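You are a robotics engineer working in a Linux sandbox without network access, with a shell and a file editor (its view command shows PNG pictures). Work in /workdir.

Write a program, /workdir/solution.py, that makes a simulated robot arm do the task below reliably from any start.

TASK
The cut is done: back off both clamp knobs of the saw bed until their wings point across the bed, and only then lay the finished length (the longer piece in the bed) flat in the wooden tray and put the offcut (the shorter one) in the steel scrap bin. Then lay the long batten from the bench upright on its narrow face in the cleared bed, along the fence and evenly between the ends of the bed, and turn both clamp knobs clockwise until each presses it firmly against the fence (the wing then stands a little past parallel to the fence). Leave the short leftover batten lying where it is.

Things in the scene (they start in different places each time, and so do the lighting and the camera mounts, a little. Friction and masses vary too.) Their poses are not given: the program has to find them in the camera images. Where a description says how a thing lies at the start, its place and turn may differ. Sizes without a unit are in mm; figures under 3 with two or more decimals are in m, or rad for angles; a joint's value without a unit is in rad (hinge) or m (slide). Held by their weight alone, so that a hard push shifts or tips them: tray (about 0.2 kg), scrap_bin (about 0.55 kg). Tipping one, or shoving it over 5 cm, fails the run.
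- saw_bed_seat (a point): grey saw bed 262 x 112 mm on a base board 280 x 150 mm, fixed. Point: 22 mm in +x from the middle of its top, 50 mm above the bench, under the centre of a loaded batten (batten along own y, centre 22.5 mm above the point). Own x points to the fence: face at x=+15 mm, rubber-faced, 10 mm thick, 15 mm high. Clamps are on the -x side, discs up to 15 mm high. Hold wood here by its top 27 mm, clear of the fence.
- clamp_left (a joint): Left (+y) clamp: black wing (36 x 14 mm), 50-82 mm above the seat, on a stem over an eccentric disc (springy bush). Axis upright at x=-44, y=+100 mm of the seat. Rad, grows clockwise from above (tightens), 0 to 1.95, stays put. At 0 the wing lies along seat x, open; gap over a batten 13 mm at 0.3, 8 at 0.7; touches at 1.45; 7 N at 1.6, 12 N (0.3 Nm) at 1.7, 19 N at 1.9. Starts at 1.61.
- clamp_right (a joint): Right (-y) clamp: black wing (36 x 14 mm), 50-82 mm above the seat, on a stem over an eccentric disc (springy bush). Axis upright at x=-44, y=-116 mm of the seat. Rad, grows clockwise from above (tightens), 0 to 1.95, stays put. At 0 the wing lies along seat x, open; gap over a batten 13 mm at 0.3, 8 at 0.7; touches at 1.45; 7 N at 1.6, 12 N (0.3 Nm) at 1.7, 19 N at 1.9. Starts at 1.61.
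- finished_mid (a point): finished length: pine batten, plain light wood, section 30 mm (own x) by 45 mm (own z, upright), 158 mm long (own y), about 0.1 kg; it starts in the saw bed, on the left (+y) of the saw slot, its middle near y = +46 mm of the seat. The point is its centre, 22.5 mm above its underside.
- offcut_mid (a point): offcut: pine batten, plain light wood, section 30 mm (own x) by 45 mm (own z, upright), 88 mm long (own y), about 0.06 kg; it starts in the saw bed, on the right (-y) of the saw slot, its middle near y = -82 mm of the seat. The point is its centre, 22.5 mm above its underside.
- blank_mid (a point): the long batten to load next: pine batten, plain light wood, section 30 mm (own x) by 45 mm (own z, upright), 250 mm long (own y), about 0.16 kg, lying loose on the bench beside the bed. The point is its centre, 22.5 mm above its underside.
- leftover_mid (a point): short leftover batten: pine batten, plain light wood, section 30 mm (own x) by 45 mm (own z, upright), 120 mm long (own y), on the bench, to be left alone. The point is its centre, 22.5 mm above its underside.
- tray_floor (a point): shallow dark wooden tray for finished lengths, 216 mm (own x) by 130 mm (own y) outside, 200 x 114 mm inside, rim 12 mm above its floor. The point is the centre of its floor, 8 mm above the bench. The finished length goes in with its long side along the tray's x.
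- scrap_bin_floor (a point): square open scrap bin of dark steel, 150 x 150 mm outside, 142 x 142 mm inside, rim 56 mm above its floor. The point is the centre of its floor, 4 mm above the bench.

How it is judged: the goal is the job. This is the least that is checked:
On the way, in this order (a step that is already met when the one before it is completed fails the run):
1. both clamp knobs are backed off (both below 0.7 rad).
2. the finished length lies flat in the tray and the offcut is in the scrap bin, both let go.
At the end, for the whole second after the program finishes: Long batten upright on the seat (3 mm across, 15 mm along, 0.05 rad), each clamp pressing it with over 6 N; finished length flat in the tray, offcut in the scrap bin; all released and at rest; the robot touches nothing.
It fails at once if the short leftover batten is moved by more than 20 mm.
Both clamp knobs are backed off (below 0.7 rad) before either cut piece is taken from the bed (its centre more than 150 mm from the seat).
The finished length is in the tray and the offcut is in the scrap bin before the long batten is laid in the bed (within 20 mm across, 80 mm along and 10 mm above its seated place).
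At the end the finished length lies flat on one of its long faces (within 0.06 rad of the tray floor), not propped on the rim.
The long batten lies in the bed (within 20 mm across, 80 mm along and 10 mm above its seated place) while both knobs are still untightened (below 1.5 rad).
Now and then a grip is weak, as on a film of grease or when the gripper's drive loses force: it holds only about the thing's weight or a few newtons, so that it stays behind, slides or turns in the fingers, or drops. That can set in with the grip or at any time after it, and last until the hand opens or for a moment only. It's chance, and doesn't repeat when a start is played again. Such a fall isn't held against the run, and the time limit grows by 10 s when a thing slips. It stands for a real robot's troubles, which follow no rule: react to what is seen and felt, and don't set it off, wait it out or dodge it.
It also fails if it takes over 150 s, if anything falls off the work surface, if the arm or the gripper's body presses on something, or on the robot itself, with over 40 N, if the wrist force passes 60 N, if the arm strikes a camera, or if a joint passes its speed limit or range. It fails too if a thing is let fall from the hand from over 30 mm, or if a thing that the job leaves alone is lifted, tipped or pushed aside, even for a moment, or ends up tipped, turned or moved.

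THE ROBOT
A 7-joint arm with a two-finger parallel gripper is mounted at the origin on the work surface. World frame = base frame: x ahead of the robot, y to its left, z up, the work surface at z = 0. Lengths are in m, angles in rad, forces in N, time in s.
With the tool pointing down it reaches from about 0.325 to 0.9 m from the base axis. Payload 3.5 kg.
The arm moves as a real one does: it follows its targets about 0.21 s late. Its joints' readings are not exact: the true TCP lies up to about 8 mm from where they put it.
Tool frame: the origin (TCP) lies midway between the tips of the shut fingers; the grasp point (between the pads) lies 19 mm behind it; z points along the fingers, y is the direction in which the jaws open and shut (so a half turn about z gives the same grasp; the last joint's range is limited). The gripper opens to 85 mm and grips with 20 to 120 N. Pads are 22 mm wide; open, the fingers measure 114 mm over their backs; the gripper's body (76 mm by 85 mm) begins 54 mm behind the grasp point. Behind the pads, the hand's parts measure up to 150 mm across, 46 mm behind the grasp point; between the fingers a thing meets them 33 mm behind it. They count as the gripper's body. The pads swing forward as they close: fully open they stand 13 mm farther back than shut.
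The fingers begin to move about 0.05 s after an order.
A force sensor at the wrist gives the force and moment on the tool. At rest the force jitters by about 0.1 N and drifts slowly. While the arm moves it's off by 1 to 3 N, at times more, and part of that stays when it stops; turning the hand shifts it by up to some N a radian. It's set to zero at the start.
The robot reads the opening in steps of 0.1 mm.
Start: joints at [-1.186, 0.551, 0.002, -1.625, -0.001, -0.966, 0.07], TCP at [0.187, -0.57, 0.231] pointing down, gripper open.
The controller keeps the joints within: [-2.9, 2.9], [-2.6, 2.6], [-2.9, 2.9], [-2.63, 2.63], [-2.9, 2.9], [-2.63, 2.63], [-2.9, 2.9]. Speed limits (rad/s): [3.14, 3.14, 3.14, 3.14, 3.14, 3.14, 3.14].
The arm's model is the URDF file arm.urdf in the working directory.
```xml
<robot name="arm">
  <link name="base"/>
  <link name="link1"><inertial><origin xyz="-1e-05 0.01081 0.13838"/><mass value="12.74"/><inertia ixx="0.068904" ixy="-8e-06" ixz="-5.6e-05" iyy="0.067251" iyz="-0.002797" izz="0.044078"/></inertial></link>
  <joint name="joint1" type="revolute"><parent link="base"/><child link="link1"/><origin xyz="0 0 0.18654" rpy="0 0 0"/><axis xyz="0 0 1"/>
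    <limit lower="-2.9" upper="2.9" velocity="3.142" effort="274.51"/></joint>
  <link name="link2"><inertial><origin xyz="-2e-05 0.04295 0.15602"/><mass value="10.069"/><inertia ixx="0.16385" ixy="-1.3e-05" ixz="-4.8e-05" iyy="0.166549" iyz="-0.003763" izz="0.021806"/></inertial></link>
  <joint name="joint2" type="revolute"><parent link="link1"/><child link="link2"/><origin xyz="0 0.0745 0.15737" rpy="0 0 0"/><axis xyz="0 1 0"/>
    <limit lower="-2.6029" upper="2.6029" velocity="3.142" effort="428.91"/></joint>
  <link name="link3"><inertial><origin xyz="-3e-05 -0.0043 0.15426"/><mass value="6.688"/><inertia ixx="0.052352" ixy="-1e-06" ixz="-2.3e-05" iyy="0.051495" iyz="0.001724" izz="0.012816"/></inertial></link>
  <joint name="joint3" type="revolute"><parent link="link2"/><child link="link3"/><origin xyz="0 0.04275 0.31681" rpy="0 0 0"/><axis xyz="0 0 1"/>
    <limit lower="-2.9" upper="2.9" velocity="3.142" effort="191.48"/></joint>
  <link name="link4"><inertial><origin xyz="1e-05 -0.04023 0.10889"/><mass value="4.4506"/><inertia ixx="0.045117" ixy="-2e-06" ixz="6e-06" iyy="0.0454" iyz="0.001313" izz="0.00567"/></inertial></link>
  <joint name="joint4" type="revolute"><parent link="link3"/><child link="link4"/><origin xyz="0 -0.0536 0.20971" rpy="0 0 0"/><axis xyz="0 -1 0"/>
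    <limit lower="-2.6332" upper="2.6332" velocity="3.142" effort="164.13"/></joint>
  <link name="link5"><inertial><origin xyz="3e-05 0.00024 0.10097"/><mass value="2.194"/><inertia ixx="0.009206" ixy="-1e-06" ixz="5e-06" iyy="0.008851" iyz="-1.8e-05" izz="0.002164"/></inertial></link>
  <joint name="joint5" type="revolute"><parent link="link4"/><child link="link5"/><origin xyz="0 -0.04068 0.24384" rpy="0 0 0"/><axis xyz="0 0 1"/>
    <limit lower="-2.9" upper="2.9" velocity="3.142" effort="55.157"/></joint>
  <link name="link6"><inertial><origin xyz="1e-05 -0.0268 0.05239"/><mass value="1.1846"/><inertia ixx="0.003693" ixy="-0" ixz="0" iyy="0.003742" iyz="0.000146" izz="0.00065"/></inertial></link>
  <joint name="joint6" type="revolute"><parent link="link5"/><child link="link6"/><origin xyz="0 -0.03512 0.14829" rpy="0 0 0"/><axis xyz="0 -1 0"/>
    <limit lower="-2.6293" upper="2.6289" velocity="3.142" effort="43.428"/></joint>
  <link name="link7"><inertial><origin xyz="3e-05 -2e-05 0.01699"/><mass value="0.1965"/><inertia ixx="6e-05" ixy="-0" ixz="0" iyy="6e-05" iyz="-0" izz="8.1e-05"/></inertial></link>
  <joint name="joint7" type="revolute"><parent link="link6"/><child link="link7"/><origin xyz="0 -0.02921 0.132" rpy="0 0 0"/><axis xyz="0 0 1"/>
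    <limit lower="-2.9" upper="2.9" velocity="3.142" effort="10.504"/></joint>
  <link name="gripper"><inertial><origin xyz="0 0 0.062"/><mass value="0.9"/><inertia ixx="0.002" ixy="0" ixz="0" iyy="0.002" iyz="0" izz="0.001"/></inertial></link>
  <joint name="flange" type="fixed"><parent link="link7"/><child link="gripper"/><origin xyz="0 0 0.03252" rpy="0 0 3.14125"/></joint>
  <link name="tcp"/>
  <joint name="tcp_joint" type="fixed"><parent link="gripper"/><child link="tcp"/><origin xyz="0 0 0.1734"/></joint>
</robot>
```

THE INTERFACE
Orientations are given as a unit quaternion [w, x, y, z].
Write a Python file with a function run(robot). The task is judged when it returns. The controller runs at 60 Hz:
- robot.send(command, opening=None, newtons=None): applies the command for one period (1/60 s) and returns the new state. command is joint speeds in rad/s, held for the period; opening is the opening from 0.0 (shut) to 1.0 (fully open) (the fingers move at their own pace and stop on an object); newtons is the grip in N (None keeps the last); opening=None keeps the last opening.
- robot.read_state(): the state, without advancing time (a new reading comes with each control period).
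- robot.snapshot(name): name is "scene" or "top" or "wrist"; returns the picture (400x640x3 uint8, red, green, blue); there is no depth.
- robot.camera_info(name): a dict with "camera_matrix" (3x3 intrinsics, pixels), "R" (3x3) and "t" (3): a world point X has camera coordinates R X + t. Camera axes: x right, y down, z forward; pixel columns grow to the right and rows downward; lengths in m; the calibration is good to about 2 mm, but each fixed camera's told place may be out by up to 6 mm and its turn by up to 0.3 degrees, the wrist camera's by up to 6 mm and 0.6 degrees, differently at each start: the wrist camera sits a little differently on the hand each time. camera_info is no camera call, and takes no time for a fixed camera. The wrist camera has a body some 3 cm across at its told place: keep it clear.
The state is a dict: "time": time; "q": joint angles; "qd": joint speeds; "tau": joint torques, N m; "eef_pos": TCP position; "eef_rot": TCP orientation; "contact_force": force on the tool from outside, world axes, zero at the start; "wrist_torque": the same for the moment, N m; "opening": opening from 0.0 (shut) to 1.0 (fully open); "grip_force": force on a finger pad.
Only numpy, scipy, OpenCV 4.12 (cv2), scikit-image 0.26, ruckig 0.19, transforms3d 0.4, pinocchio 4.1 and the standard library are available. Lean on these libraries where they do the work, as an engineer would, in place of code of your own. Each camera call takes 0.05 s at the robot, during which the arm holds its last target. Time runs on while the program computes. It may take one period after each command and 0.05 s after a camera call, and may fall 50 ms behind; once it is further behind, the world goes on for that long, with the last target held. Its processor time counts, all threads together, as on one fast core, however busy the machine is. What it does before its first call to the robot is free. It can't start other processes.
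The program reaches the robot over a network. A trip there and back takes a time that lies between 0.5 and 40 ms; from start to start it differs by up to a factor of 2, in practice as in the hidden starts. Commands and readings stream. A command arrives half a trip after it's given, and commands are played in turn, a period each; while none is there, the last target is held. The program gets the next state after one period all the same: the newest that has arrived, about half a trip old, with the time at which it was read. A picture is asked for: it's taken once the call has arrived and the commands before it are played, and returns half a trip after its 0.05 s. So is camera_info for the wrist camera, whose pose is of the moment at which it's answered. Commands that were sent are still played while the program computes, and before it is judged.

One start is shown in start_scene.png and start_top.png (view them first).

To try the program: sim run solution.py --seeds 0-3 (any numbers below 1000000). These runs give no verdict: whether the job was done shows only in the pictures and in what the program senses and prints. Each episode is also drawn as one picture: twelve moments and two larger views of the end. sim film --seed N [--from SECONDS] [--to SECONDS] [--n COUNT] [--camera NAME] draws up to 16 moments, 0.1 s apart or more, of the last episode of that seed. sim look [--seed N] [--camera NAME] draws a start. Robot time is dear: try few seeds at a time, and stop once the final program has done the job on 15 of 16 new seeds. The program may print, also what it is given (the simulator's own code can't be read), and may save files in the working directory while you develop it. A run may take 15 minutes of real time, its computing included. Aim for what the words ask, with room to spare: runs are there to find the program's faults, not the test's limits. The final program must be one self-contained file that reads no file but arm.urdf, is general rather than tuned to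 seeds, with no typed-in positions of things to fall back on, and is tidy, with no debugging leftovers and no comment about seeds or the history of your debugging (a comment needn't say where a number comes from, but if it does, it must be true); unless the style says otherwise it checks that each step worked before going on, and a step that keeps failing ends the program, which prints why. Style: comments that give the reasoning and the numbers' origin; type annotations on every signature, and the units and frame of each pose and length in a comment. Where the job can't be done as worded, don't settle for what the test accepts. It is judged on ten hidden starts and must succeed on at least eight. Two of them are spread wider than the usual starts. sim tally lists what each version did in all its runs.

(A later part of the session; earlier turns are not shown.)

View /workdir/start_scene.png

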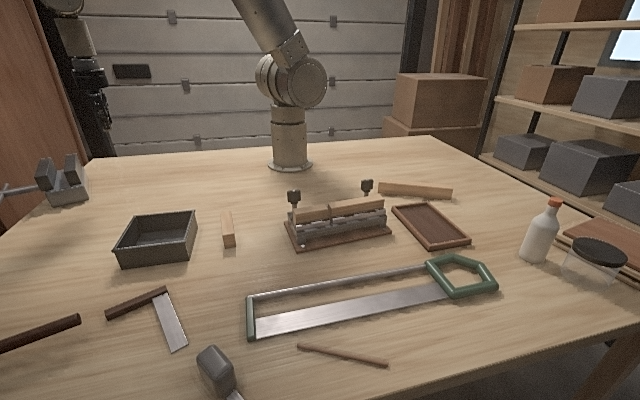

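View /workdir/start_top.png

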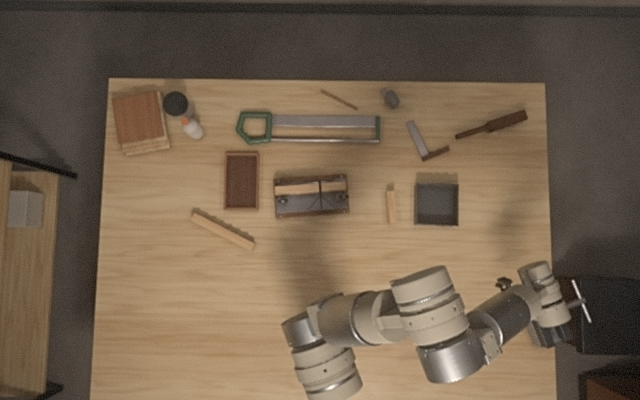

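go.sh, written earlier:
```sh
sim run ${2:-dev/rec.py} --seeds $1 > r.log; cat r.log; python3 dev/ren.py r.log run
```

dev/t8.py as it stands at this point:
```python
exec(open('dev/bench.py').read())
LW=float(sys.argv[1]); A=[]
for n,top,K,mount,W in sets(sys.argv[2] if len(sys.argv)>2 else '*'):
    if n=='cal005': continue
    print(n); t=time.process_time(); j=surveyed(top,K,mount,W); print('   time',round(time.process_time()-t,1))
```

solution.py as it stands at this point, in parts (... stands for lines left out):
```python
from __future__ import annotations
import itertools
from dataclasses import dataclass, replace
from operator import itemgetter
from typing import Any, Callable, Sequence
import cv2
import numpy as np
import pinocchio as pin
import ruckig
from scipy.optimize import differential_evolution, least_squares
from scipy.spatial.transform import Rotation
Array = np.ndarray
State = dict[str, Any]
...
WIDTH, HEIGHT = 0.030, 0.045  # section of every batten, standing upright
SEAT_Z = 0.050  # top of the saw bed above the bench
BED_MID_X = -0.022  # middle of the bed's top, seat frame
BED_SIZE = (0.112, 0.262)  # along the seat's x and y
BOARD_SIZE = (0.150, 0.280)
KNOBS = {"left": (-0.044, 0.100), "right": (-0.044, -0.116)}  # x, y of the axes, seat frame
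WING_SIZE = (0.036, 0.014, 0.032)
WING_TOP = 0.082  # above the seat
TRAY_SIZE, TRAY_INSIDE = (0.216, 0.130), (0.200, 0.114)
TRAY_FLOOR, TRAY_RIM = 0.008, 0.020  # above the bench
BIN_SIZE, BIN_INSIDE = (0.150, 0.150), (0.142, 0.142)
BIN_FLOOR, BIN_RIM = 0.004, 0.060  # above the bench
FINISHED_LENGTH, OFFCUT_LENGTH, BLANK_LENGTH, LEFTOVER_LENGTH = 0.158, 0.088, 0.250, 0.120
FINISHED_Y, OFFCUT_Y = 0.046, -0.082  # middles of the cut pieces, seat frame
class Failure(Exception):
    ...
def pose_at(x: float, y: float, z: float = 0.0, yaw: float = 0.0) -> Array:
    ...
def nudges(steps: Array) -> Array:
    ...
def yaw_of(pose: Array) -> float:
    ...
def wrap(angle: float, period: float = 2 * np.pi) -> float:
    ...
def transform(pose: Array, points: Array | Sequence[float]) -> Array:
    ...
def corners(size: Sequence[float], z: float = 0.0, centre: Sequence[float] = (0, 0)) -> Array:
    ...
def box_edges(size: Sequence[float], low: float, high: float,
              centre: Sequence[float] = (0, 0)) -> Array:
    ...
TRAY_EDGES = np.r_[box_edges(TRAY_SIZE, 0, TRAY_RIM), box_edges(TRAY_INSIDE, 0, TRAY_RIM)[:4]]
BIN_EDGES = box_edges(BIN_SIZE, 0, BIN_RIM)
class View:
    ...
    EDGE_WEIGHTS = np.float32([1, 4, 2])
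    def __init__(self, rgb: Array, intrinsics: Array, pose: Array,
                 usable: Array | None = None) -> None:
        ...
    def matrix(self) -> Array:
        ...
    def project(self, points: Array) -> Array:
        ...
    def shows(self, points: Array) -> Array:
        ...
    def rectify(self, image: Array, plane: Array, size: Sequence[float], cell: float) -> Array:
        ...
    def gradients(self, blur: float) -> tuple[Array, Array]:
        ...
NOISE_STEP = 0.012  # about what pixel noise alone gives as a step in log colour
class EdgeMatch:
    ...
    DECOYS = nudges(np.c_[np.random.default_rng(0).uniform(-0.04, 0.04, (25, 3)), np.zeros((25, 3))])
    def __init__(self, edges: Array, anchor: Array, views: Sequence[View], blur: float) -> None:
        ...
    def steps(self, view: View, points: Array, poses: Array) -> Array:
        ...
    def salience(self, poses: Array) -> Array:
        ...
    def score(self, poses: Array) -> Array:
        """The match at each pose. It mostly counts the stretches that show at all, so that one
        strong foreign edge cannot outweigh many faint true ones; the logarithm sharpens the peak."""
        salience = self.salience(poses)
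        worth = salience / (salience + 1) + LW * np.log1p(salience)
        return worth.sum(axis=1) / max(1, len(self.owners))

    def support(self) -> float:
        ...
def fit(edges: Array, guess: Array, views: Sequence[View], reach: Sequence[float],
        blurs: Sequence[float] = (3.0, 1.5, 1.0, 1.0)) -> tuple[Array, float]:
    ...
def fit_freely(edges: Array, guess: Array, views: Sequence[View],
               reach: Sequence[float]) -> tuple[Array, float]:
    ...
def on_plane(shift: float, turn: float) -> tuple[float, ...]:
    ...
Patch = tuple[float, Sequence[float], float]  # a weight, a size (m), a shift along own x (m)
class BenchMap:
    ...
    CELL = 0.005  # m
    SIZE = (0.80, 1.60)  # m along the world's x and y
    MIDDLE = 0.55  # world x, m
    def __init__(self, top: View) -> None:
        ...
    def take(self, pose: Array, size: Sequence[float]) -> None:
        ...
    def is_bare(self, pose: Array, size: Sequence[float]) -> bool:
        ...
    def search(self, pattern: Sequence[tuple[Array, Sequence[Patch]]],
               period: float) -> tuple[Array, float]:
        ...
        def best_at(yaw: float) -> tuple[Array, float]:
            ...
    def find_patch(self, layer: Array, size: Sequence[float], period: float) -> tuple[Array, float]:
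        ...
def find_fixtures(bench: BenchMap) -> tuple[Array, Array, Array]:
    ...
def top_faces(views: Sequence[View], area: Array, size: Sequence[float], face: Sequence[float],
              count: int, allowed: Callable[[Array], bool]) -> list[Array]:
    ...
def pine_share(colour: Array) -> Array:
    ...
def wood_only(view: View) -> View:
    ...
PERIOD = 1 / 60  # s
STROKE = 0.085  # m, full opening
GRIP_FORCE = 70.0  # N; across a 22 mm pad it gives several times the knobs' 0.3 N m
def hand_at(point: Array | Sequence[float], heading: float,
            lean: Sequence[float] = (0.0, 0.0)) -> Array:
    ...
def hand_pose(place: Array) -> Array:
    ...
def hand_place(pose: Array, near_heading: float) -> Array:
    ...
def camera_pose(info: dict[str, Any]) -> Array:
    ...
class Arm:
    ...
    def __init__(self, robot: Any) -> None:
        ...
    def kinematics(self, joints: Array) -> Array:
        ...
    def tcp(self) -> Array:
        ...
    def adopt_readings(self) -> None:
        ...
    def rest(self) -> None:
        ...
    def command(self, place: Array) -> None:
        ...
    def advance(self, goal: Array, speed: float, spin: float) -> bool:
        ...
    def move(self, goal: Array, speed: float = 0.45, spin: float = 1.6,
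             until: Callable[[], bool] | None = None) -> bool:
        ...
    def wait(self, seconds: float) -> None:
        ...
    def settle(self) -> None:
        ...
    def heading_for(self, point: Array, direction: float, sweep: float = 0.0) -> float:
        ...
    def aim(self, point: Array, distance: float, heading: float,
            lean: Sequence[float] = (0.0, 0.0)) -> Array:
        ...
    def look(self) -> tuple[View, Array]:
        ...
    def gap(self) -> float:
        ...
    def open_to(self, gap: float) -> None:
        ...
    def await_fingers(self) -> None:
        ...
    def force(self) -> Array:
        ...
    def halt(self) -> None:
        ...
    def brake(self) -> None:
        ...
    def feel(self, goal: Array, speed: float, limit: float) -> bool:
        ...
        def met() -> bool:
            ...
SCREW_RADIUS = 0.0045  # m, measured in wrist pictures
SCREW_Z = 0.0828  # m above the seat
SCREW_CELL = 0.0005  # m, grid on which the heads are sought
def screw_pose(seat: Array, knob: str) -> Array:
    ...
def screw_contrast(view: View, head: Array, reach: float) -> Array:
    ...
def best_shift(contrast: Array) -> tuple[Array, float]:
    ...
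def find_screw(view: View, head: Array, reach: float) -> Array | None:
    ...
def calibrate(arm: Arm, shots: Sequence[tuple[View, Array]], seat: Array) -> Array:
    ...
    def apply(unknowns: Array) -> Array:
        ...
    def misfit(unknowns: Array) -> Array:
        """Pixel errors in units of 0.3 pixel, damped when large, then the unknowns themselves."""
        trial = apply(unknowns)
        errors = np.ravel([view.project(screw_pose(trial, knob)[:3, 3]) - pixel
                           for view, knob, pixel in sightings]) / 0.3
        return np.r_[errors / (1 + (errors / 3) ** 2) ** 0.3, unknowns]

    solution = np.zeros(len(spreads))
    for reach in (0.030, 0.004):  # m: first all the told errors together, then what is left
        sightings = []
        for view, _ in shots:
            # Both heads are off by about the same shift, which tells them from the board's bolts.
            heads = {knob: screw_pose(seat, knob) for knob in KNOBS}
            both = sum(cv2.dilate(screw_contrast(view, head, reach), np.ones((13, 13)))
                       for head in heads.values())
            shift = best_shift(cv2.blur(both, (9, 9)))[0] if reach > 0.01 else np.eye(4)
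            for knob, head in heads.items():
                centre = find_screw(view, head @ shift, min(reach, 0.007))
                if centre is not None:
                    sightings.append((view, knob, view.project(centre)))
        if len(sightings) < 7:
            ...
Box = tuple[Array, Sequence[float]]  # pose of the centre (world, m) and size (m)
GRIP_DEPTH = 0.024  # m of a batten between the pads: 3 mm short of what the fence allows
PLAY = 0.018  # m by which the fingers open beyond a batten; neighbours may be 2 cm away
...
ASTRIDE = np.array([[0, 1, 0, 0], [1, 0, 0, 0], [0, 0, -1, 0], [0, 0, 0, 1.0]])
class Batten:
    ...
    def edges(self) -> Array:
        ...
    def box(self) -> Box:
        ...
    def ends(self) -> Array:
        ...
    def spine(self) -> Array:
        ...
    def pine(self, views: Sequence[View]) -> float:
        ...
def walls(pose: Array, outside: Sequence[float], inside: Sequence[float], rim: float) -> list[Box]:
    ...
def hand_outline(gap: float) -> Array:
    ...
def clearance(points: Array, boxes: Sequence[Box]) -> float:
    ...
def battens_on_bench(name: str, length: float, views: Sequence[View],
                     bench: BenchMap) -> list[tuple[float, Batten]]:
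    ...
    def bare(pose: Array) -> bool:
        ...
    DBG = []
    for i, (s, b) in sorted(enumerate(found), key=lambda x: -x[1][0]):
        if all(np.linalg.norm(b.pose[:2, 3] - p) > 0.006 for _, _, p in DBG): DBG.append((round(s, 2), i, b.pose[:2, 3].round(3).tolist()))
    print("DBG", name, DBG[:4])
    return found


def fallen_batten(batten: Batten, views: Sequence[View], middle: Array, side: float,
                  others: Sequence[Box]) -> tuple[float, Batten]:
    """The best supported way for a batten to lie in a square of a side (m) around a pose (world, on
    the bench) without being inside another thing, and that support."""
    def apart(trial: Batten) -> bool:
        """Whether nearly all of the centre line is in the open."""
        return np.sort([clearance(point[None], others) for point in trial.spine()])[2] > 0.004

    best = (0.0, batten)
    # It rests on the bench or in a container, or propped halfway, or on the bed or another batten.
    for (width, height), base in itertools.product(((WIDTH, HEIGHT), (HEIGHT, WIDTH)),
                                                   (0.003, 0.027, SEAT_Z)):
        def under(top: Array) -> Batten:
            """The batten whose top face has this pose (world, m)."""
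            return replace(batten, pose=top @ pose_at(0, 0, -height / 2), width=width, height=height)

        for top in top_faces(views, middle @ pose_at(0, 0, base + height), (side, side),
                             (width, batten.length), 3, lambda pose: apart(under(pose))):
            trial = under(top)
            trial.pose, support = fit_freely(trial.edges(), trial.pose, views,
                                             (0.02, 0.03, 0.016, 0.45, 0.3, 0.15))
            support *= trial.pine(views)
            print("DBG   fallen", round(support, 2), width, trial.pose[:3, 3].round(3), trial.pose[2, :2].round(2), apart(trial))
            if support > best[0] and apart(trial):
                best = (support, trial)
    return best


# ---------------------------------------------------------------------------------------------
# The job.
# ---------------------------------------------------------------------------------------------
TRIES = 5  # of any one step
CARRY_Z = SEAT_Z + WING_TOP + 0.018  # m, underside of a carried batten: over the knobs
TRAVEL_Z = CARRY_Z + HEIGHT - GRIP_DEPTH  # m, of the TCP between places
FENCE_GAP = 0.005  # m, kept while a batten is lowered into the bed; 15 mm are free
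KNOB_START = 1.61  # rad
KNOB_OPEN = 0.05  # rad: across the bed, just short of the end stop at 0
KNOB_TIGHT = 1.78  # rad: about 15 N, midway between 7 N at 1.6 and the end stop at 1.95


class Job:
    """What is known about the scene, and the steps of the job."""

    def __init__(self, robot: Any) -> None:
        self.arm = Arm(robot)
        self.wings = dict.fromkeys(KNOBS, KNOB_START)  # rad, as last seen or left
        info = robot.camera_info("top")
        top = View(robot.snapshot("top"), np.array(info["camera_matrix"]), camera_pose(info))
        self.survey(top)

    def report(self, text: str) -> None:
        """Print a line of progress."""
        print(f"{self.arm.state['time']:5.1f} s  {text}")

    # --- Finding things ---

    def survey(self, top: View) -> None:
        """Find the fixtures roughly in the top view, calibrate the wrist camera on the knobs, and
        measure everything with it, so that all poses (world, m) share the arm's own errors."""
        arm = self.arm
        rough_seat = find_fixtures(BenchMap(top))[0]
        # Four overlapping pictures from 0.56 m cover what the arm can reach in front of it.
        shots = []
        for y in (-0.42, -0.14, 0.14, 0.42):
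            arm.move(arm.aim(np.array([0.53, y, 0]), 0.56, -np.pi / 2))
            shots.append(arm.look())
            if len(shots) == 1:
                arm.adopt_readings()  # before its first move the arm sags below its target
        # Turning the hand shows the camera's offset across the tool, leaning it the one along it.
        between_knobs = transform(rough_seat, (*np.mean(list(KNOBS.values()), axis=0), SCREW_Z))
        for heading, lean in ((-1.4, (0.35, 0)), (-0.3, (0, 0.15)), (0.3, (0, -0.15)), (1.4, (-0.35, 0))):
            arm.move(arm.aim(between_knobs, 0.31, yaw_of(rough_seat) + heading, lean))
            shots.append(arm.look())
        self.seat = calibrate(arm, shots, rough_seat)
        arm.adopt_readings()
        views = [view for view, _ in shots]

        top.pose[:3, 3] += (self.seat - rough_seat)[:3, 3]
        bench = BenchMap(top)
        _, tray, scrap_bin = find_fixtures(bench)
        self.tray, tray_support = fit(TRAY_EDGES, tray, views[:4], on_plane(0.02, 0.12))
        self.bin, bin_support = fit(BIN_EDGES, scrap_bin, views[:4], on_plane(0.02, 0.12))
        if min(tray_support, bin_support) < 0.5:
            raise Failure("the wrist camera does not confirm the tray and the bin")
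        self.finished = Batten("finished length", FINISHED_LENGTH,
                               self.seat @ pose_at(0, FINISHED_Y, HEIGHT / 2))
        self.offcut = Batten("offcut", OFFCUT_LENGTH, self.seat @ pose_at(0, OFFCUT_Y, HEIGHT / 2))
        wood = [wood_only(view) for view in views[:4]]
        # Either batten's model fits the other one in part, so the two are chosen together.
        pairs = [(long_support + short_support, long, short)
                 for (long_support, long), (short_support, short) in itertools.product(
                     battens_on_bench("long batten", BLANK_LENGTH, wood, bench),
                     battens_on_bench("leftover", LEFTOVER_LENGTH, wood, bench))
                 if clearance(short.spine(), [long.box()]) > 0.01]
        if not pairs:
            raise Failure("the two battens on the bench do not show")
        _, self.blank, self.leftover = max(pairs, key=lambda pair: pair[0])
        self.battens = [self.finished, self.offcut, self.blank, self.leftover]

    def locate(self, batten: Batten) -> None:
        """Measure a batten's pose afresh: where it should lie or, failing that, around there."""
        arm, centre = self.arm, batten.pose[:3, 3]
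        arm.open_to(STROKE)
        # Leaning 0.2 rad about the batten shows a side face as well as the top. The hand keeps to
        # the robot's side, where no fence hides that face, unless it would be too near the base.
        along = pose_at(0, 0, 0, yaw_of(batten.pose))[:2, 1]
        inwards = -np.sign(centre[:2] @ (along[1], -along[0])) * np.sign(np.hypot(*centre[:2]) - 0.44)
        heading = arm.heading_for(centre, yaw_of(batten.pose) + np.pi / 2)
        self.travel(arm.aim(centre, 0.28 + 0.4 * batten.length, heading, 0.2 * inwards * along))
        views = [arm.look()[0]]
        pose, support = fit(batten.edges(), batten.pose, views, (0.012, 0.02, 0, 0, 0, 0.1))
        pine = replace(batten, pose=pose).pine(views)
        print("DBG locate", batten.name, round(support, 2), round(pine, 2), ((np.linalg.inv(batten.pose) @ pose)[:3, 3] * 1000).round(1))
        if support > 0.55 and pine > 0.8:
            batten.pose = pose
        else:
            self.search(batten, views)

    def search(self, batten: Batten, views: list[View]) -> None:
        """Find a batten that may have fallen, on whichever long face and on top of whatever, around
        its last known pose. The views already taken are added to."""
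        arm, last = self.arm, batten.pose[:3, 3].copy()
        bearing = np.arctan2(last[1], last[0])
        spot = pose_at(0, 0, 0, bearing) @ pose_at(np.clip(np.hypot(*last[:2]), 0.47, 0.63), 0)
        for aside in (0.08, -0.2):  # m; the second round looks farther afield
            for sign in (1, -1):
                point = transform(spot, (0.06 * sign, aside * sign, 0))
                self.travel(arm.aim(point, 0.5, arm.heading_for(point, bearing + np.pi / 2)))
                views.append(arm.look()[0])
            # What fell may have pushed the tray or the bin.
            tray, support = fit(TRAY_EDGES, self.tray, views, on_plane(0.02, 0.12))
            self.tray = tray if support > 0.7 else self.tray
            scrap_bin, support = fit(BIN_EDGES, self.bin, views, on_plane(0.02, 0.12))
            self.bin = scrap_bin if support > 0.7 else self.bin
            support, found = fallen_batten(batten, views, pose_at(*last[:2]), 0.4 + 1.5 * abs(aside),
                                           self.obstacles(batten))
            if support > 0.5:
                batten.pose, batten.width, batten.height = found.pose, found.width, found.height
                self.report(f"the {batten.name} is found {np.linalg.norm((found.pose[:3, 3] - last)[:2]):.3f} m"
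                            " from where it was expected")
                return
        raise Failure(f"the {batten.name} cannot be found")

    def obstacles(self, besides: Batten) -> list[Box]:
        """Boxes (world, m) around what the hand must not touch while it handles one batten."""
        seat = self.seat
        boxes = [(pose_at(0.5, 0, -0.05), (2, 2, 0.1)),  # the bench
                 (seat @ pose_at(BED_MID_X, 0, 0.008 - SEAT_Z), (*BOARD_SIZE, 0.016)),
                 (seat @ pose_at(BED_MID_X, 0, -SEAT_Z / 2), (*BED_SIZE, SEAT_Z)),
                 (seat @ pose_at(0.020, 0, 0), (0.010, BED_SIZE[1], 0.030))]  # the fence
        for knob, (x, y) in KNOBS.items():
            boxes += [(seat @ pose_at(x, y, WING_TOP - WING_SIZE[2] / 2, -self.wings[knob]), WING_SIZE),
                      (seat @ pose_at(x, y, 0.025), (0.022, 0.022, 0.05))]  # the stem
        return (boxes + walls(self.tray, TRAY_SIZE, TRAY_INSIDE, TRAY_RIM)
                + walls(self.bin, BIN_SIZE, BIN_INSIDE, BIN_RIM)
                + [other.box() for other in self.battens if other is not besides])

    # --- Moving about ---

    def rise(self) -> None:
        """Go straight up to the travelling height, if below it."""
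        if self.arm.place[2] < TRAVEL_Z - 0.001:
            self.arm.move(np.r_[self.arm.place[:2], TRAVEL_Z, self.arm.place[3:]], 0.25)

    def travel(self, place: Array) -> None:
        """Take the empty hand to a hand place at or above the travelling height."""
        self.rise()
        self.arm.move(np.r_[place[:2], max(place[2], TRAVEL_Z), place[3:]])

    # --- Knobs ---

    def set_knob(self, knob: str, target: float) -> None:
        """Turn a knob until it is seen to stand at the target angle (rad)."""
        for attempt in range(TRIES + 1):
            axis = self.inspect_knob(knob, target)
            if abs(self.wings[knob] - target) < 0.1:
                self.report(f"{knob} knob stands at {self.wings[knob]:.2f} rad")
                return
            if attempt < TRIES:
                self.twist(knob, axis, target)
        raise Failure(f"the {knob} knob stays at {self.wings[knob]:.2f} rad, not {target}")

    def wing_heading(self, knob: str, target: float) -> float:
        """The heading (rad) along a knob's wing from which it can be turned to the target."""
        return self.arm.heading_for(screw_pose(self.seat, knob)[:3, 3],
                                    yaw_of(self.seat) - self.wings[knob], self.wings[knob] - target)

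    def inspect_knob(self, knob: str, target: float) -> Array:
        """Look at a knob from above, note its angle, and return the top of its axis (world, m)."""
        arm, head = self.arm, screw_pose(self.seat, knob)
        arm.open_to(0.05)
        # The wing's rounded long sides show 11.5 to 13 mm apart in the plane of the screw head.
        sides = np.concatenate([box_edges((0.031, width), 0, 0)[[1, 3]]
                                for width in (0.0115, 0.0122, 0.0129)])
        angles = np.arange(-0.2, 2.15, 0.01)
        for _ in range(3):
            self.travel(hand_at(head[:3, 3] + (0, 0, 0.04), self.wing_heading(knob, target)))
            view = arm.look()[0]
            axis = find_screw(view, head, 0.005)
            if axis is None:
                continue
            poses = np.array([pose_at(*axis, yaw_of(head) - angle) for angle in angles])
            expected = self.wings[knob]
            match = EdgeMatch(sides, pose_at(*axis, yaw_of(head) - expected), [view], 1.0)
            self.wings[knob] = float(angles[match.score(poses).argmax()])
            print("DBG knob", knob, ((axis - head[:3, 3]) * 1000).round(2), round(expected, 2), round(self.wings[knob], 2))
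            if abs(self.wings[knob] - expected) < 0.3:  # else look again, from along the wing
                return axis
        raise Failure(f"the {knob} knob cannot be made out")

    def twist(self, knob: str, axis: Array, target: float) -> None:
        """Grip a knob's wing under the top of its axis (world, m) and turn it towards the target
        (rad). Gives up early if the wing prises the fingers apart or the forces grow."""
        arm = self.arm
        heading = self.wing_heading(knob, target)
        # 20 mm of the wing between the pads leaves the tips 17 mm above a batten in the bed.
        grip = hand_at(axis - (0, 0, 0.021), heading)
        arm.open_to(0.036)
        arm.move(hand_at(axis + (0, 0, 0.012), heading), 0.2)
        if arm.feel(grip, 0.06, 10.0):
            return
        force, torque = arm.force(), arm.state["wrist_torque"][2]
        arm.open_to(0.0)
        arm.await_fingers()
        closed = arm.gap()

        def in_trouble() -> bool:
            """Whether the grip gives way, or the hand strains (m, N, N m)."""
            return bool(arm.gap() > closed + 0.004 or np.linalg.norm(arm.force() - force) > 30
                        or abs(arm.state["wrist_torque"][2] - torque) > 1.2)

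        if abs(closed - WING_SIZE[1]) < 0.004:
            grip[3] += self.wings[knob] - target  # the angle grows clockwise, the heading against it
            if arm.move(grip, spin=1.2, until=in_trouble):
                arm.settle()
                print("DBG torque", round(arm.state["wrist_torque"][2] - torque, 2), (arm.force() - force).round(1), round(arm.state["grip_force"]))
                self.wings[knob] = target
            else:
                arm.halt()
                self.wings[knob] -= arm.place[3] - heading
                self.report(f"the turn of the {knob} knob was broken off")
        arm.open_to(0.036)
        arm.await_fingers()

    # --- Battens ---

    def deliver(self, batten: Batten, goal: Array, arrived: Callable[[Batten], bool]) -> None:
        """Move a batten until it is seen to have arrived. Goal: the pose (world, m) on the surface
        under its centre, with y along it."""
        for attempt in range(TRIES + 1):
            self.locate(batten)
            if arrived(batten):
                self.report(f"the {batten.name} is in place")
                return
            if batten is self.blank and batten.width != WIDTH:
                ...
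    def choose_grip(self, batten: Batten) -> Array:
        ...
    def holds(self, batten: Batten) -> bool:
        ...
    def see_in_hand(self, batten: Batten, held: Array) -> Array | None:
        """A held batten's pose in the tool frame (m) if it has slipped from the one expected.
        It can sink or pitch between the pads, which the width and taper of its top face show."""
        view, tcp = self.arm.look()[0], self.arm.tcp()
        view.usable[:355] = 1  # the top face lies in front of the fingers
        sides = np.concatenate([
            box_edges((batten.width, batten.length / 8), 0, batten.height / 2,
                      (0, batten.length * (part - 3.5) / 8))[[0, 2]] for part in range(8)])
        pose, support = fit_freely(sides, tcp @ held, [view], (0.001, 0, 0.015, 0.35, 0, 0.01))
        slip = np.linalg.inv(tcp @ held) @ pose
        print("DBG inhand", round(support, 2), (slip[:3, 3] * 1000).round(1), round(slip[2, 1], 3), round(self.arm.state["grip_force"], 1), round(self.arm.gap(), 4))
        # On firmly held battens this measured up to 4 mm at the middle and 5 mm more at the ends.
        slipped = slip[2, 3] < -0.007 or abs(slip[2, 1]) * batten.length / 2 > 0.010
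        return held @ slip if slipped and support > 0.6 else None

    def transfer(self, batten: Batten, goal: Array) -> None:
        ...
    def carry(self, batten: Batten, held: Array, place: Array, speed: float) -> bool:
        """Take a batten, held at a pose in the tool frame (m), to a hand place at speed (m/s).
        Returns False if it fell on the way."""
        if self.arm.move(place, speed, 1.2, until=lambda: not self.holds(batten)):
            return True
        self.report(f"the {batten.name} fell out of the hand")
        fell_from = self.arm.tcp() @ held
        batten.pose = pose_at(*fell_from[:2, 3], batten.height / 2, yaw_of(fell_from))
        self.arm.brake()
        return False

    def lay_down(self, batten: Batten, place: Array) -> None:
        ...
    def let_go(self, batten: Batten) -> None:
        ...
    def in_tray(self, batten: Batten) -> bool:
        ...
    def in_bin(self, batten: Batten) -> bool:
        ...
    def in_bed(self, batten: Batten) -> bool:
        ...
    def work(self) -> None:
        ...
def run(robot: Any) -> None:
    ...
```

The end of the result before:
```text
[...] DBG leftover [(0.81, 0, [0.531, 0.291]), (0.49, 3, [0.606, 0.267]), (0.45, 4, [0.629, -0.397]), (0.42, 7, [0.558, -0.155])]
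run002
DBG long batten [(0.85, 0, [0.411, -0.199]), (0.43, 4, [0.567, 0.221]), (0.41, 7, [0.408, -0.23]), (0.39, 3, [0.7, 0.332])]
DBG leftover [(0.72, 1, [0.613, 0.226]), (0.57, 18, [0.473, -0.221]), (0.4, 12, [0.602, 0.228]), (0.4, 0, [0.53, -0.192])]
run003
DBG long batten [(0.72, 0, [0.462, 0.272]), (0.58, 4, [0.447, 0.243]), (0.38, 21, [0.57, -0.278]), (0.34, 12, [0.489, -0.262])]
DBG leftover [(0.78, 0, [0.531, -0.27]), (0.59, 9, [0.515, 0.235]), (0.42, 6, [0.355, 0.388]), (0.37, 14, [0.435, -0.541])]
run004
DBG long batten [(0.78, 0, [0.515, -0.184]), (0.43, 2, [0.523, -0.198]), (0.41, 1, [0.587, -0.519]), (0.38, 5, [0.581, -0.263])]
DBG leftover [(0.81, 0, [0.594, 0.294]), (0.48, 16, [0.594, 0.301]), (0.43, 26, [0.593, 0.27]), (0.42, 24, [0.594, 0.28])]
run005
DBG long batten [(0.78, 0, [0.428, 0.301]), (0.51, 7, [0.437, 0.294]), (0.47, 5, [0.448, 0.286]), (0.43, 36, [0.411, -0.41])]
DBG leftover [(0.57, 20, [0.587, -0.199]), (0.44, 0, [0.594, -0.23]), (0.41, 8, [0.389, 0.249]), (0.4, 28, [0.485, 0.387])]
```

```bash
cd /workdir; python3 - <<'E'
exec(open('dev/ed.py').read())
sub("LW * np.log1p","0.1 * np.log1p"); sub("LW=0.1\n","")
sub("if len(sightings) < 7:","if len(sightings) < 6:")
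rep("def fallen_batten","# ------",'''def fallen_batten(batten: Batten, views: Sequence[View], middle: Array, side: float,
                  others: Sequence[Box], floor: Callable[[Array], float]) -> tuple[float, Batten]:
    """The best supported way for a batten to lie in a square of a side (m) around a pose (world, on
    the bench) without being inside another thing, and that support. Floor gives the height (m) of
    the surface under a world point (m)."""
    def apart(trial: Batten) -> bool:
        """Whether nearly all of the centre line is in the open."""
        return np.sort([clearance(point[None], others) for point in trial.spine()])[2] > 0.004

    found = [(0.0, batten)]
    # Its underside is on the bench or in a container, or propped halfway, or as high as the bed.
    for (width, height), base in itertools.product(((WIDTH, HEIGHT), (HEIGHT, WIDTH)),
                                                   (0.003, 0.027, SEAT_Z)):
        def under(top: Array) -> Batten:
            """The batten whose top face has this pose (world, m)."""
            return replace(batten, pose=top @ pose_at(0, 0, -height / 2), width=width, height=height)

        tops = top_faces(views, middle @ pose_at(0, 0, base + height), (side, side),
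                         (width, batten.length), 10, lambda pose: apart(under(pose)))
        for rank, trial in enumerate(map(under, tops)):
            if rank < 3:
                pose, support = fit_freely(trial.edges(), trial.pose, views,
                                           (0.015, 0.03, 0.016, 0.45, 0.3, 0.15))
                # Six free degrees of freedom find more chance matches than three.
                found.append((0.85 * support, replace(trial, pose=pose)))
            level = floor(trial.pose[:3, 3])
            if abs(level - base) < 0.01:
                trial.pose[2, 3] = level + height / 2
                trial.pose, support = fit(trial.edges(), trial.pose, views,
                                          (0.009, 0.02, 0, 0, 0, 0.07), (2.0, 1.0, 1.0))
                found.append((support, trial))
    found = [(support * trial.pine(views), trial) for support, trial in found if apart(trial)]
    for s, t in sorted(found, key=itemgetter(0))[::-1][:5]: print("DBG   fallen", round(s, 2), t.width, t.pose[:3, 3].round(3), t.pose[2, :2].round(2))
    return max(found, key=itemgetter(0), default=(0.0, batten))


''')
sub("self.obstacles(batten))\n            if support","self.obstacles(batten), self.floor)\n            if support")
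sub("    def obstacles(self",'''    def floor(self, point: Array) -> float:
        """The height (m) of the surface that a thing dropped at a world point (m) lands on."""
        for pose, size, level in ((self.seat @ pose_at(BED_MID_X, 0), BED_SIZE, SEAT_Z),
                                  (self.tray, TRAY_INSIDE, TRAY_FLOOR),
                                  (self.bin, BIN_INSIDE, BIN_FLOOR)):
            if np.all(np.abs(transform(np.linalg.inv(pose), point)[:2]) < np.divide(size, 2)):
                return level
        return 0.0

    def obstacles(self''')
sub('''        batten.pose = pose_at(*fell_from[:2, 3], batten.height / 2, yaw_of(fell_from))''','''        batten.pose = pose_at(*fell_from[:2, 3], self.floor(fell_from[:3, 3]) + batten.height / 2,
                              yaw_of(fell_from))''')
rep("    def set_knob","    def wing_heading",'''    def set_knob(self, knob: str, target: float) -> None:
        """Turn a knob until it is seen to stand at the target angle (rad)."""
        axis = self.inspect_knob(knob, target)
        for _ in range(TRIES):
            turned = self.twist(knob, axis, target)
            axis = self.inspect_knob(knob, target)
            # A wing that stayed flat between the pads stands as the hand does, so the picture, which
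            # glare can put 0.15 rad out, then only has to agree roughly.
            if abs(self.wings[knob] - target) < (0.2 if turned else 0.05):
                self.report(f"the {knob} knob is seen at {self.wings[knob]:.2f} rad")
                return
        raise Failure(f"the {knob} knob stays at {self.wings[knob]:.2f} rad, not {target}")

''')
sub("target: float) -> None:\n        \"\"\"Grip a knob","target: float) -> bool:\n        \"\"\"Grip a knob")
sub("(rad). Gives up early if the wing prises the fingers apart or the forces grow.","(rad). Returns False if it gave up: the wing prised the fingers apart or the forces grew.")
sub("        if arm.feel(grip, 0.06, 10.0):\n            return\n","        if arm.feel(grip, 0.06, 10.0):\n            self.report(f\"the fingers met something on the way to the {knob} knob\")\n            return False\n")
rep("        closed = arm.gap()\n","    # --- Battens",'''
        def in_trouble() -> bool:
            """Whether the pads are off the wing's faces, or the hand strains (m, N, N m). Pressed
            on a thing, the pads read 1.5 mm less than its size."""
            return bool(abs(arm.gap() + 0.0015 - WING_SIZE[1]) > 0.002
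                        or np.linalg.norm(arm.force() - force) > 30
                        or abs(arm.state["wrist_torque"][2] - torque) > 1.2)

        grip[3] += self.wings[knob] - target  # the angle grows clockwise, the heading against it
        turned = arm.move(grip, spin=1.2, until=in_trouble)
        if turned:
            arm.settle()
            turned = not in_trouble()
            print("DBG torque", round(arm.state["wrist_torque"][2] - torque, 2), (arm.force() - force).round(1), round(arm.state["grip_force"]), round(arm.gap(), 4))
        else:
            arm.halt()
        if not turned:
            self.report(f"the grip on the {knob} knob did not hold")
        self.wings[knob] -= arm.place[3] - heading
        arm.open_to(0.036)
        arm.await_fingers()
        return turned

''')
sub("box_edges((batten.width, batten.length / 8)","box_edges((batten.width - 0.0007, batten.length / 8)")
sub("        sides = np.concatenate([\n","        # Its rounded edges make it look 0.7 mm narrower than it is.\n        sides = np.concatenate([\n")
sub("slip[2, 3] < -0.007 or abs(slip[2, 1]) * batten.length / 2 > 0.010","slip[2, 3] < -0.008 or abs(slip[2, 1]) * batten.length / 2 > 0.013")
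save()
E
cat > dev/t9.py <<'E'
exec(open('dev/bench.py').read())
for f in sorted(glob.glob('data/run*')):
  o=[]
  for e in pickle.load(open(f,'rb'))[2]:
    if e['name']=='inspect_knob':
        a,K,T,u=e['views'][-1]; v=View(a,K,T,np.float32(u)); head=screw_pose(e['world']['seat'],e['args'][0]); axis=find_screw(v,head,.005)
        sides = np.concatenate([box_edges((0.031, width), 0, 0)[[1, 3]] for width in (0.0115, 0.0122, 0.0129)]); angles = np.arange(-0.2, 2.15, 0.01)
        poses = np.array([pose_at(*axis, yaw_of(head) - angle) for angle in angles]); ex=wrap(yaw_of(head)-yaw_of(e['tcp'])-.9,np.pi)+.9
        o.append(angles[EdgeMatch(sides, pose_at(*axis, yaw_of(head) - ex), [v], 1.0).score(poses).argmax()])
  print(f,np.array(o))
E
python3 dev/t9.py
cat > dev/drop.py <<'E'
exec(open('dev/rec.py').read())
_rng=np.random.default_rng(); _carry=Job.carry; _done=set(); _n={}
WHO=open('dev/who.txt').read().split()
def carry(s,b,held,place,speed):
    _n[b.name]=_n.get(b.name,0)+1
    if b.name[0] in WHO and b.name not in _done and _n[b.name]==2:
        _done.add(b.name); start=s.arm.place.copy(); share=_rng.uniform(.15,.85); send=s.arm.robot.send; st={'n':0}
        def snd(c,o=None,n=None):
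            if np.linalg.norm((s.arm.place-start)[:2])>share*np.linalg.norm((place-start)[:2]) or st['n']: st['n']+=1
            return send(c,.42 if 0<st['n']<14 else o,n)
        s.arm.robot.send=snd; print('INJECT',b.name,round(share,2))
        hold=s.holds; s.holds=lambda x: True if st['n']<22 else hold(x)
    return _carry(s,b,held,place,speed)
Job.carry=carry
E
echo "f o l" > dev/who.txt; time bash dev/go.sh 6-7 dev/drop.py
```

```text
data/run000.pkl [1.63 0.04 1.6  0.04]
data/run001.pkl [1.61 0.05 1.6  0.05 0.05 1.77 0.05 1.77]
data/run002.pkl []
data/run003.pkl [1.57 0.02 1.62 0.04 0.02 1.77 0.04 1.77]
data/run004.pkl [1.61 0.08 1.62 0.06]
data/run005.pkl [1.62 0.05 1.63 0.06]
seed 6: ran (46.58 s, 3.42 s of it while the program computed)
  peaks (forces smoothed over 0.04 s; joint_speed as a share of its limit): {'wrist_N': 14.31, 'joint_speed': 0.82}
  printed:
    [0.04 0.1  0.05 0.1  0.07 0.03 0.06 0.17 0.06 0.11 0.07] [-2.2  0.3  3.3  5.3  1.1  4.9 -0.2 -1.9 -0.8  1.3 -0.9  0.9  1.  -1.2
      8.5 19.7]
    DBG long batten [(0.86, 0, [0.609, 0.369]), (0.41, 3, [0.618, 0.368]), (0.37, 4, [0.674, -0.264]), (0.29, 1, [0.639, 0.37])]
    DBG leftover [(0.79, 0, [0.643, -0.131]), (0.62, 7, [0.619, 0.305]), (0.59, 9, [0.678, -0.321]), (0.59, 5, [0.667, -0.2])]
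    DBG knob left [0.06 0.53 0.  ] 1.61 1.57
    DBG torque -0.11 [-5.4 -0.5  6.9] 71 0.0124
    DBG knob left [-0.31  0.2   0.  ] 0.05 0.06
     26.0 s  the left knob is seen at 0.06 rad
    DBG knob right [0.16 0.37 0.  ] 1.61 1.6
    DBG torque -0.12 [-5.9 -0.   7.8] 71 0.0124
    DBG knob right [-0.15  0.05  0.  ] 0.05 0.05
     33.9 s  the right knob is seen at 0.05 rad
    DBG locate finished length 0.8 1.0 [-0.3  1.3  0. ]
    DBG grip [0.01 0.   0.  ]
    DBG inhand 0.68 [ 0.2 -0.  -2.9] 0.084 70.9 0.0285
    INJECT finished length 0.22
    DBG inhand 0.64 [ 0.2  1.8 17.1] -0.448 71.2 0.029
     44.1 s  the finished length has slipped in the fingers
    Stopped: the next move would take a joint out of its range.
    data/run_1799215221272098641.pkl
seed 7: ran (143.01 s, 10.49 s of it while the program computed)
  peaks (forces smoothed over 0.04 s; joint_speed as a share of its limit): {'wrist_N': 15.17, 'joint_speed': 0.68}
  printed:
    [0.1  0.15 0.18 0.25 0.04 0.23 0.33 0.16 0.11 0.09] [ 1.9  1.3  0.4  7.6 -3.5  6.4 -0.1 -2.  -1.6  1.4 -1.1  0.7  1.9  0.7
      9.7  0.2]
    DBG long batten [(0.66, 1, [0.446, 0.35]), (0.52, 2, [0.55, -0.248]), (0.48, 6, [0.456, -0.136]), (0.44, 15, [0.534, -0.147])]
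    DBG leftover [(0.65, 1, [0.502, -0.247]), (0.35, 26, [0.687, 0.403]), (0.26, 6, [0.357, 0.353]), (0.26, 8, [0.364, 0.332])]
    DBG knob left [0.12 0.31 0.  ] 1.61 1.61
    DBG torque -0.04 [-3.7  1.6  6. ] 71 0.0124
    DBG knob left [-0.05  0.25  0.  ] 0.05 0.03
     26.1 s  the left knob is seen at 0.03 rad
    DBG knob right [0.21 0.28 0.  ] 1.61 1.61
    DBG torque -0.03 [-4.   2.   7.7] 71 0.0124
    DBG knob right [0.03 0.23 0.  ] 0.05 0.04
     34.0 s  the right knob is seen at 0.04 rad
    DBG locate finished length 0.81 1.0 [-0.6  1.3  0. ]
    DBG grip [0.01 0.   0.  ]
    DBG inhand 0.68 [-0.1  0.1 -2.5] 0.091 72.2 0.0285
    INJECT finished length 0.65
     43.3 s  the finished length fell out of the hand
    DBG locate finished length 0.26 1.0 [13.  -3.2  0. ]
    DBG   fallen 0.76 0.03 [ 0.324 -0.395  0.022] [0. 0.]
    DBG   fallen 0.63 0.03 [ 0.325 -0.398  0.026] [0.01 0.15]
    DBG   fallen 0.62 0.03 [ 0.325 -0.398  0.027] [0.01 0.16]
    DBG   fallen 0.57 0.03 [ 0.329 -0.396  0.051] [0.01 0.56]
    DBG   fallen 0.46 0.045 [ 0.322 -0.397  0.005] [0.01 0.02]
     48.3 s  the finished length is found 0.181 m from where it was expected
    DBG grip [0.0094 0.     0.    ]
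    DBG inhand 0.64 [ 0.  -0.  -2.5] 0.062 69.8 0.0285
    DBG inhand 0.65 [-0.2 -0.1 -0.8] 0.028 69.8 0.0285
    DBG contact True 0.6
    DBG locate finished length 0.92 1.0 [ 0.2 -0.7  0. ]
     63.5 s  the finished length is in place
    DBG locate offcut 0.97 1.0 [-1.4 -0.2  0. ]
    DBG grip [ 0.01   -0.0029  0.    ]
    DBG inhand 0.69 [-0.4 -0.1  2.2] 0.07 71.2 0.0285
    INJECT offcut 0.22
     71.9 s  the offcut fell out of the hand
    DBG locate offcut 0.66 0.78 [ 9.6 11.8  0. ]
    DBG   fallen 0.9 0.03 [0.522 0.145 0.073] [0. 0.]
    DBG   fallen 0.79 0.03 [0.522 0.144 0.072] [0.03 0.03]
    DBG   fallen 0.64 0.045 [0.55  0.302 0.042] [0.  0.4]
    DBG   fallen 0.64 0.045 [0.549 0.302 0.041] [-0.02  0.39]
    DBG   fallen 0.61 0.03 [0.55  0.301 0.045] [-0.33  0.39]
     76.8 s  the offcut is found 0.018 m from where it was expected
    DBG grip [0.01 0.   0.  ]
    DBG inhand 0.67 [-0.3 -0.   2.1] 0.058 71.2 0.0285
    DBG inhand 0.71 [-0.4 -0.  -5.2] 0.08 74.6 0.0282
    DBG contact True 5.8
    DBG locate offcut 0.98 1.0 [-0.3  0.7  0. ]
     92.5 s  the offcut is in place
    DBG locate long batten 0.78 1.0 [ 0.4 -0.2  0. ]
    DBG grip [0.01 0.   0.  ]
    DBG inhand 0.63 [-0.  -0.1 -0.5] -0.037 22.3 0.0294
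    INJECT long batten 0.37
    100.9 s  the long batten fell out of the hand
    DBG locate long batten 0.18 0.49 [13.4  4.8  0. ]
    DBG   fallen 0.64 0.03 [0.432 0.33  0.022] [0. 0.]
    DBG   fallen 0.57 0.03 [0.432 0.33  0.025] [-0.02 -0.05]
    DBG   fallen 0.56 0.03 [0.432 0.33  0.025] [-0.02 -0.04]
    DBG   fallen 0.56 0.03 [0.431 0.33  0.02 ] [-0.02  0.  ]
    DBG   fallen 0.5 0.045 [0.425 0.338 0.015] [0. 0.]
    106.3 s  the long batten is found 0.110 m from where it was expected
    DBG grip [0.01 0.   0.  ]
    DBG inhand 0.55 [-0.   0.  -1.4] -0.016 70.7 0.0285
    DBG inhand 0.63 [-0.3 -0.  -0.7] 0.014 70.7 0.0285
    DBG contact True 0.7
    DBG fence False [ 4.9 -0.3  1.2]
    DBG locate long batten 0.83 1.0 [-0.3 -1.1  0. ]
    123.7 s  the long batten is in place
    DBG knob left [0.05 0.19 0.  ] 0.03 0.04
    DBG torque 0.13 [-0.8 -1.6  6.9] 71 0.0124
    DBG knob left [0.22 0.43 0.  ] 1.78 1.78
    131.8 s  the left knob is seen at 1.78 rad
    DBG knob right [0.03 0.18 0.  ] 0.04 0.05
    DBG torque 0.12 [ 0.1 -0.6  7.2] 71 0.0124
    DBG knob right [0.33 0.41 0.  ] 1.78 1.77
    140.1 s  the right knob is seen at 1.77 rad
    DBG locate long batten 0.79 1.0 [-0.  -0.6  0. ]
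    DBG final [[-0.3, -126.9, 22.5], [-0.5, 123.1, 22.5]]
    141.4 s  done
    data/run_1799215307127033960.pkl
seed 6 drawn, picture: /workdir/pics/film_41_6.png
seed 7 drawn, picture: /workdir/pics/film_41_7.png
2 run

real	2m13.392s
user	0m0.050s
sys	0m0.004s
```

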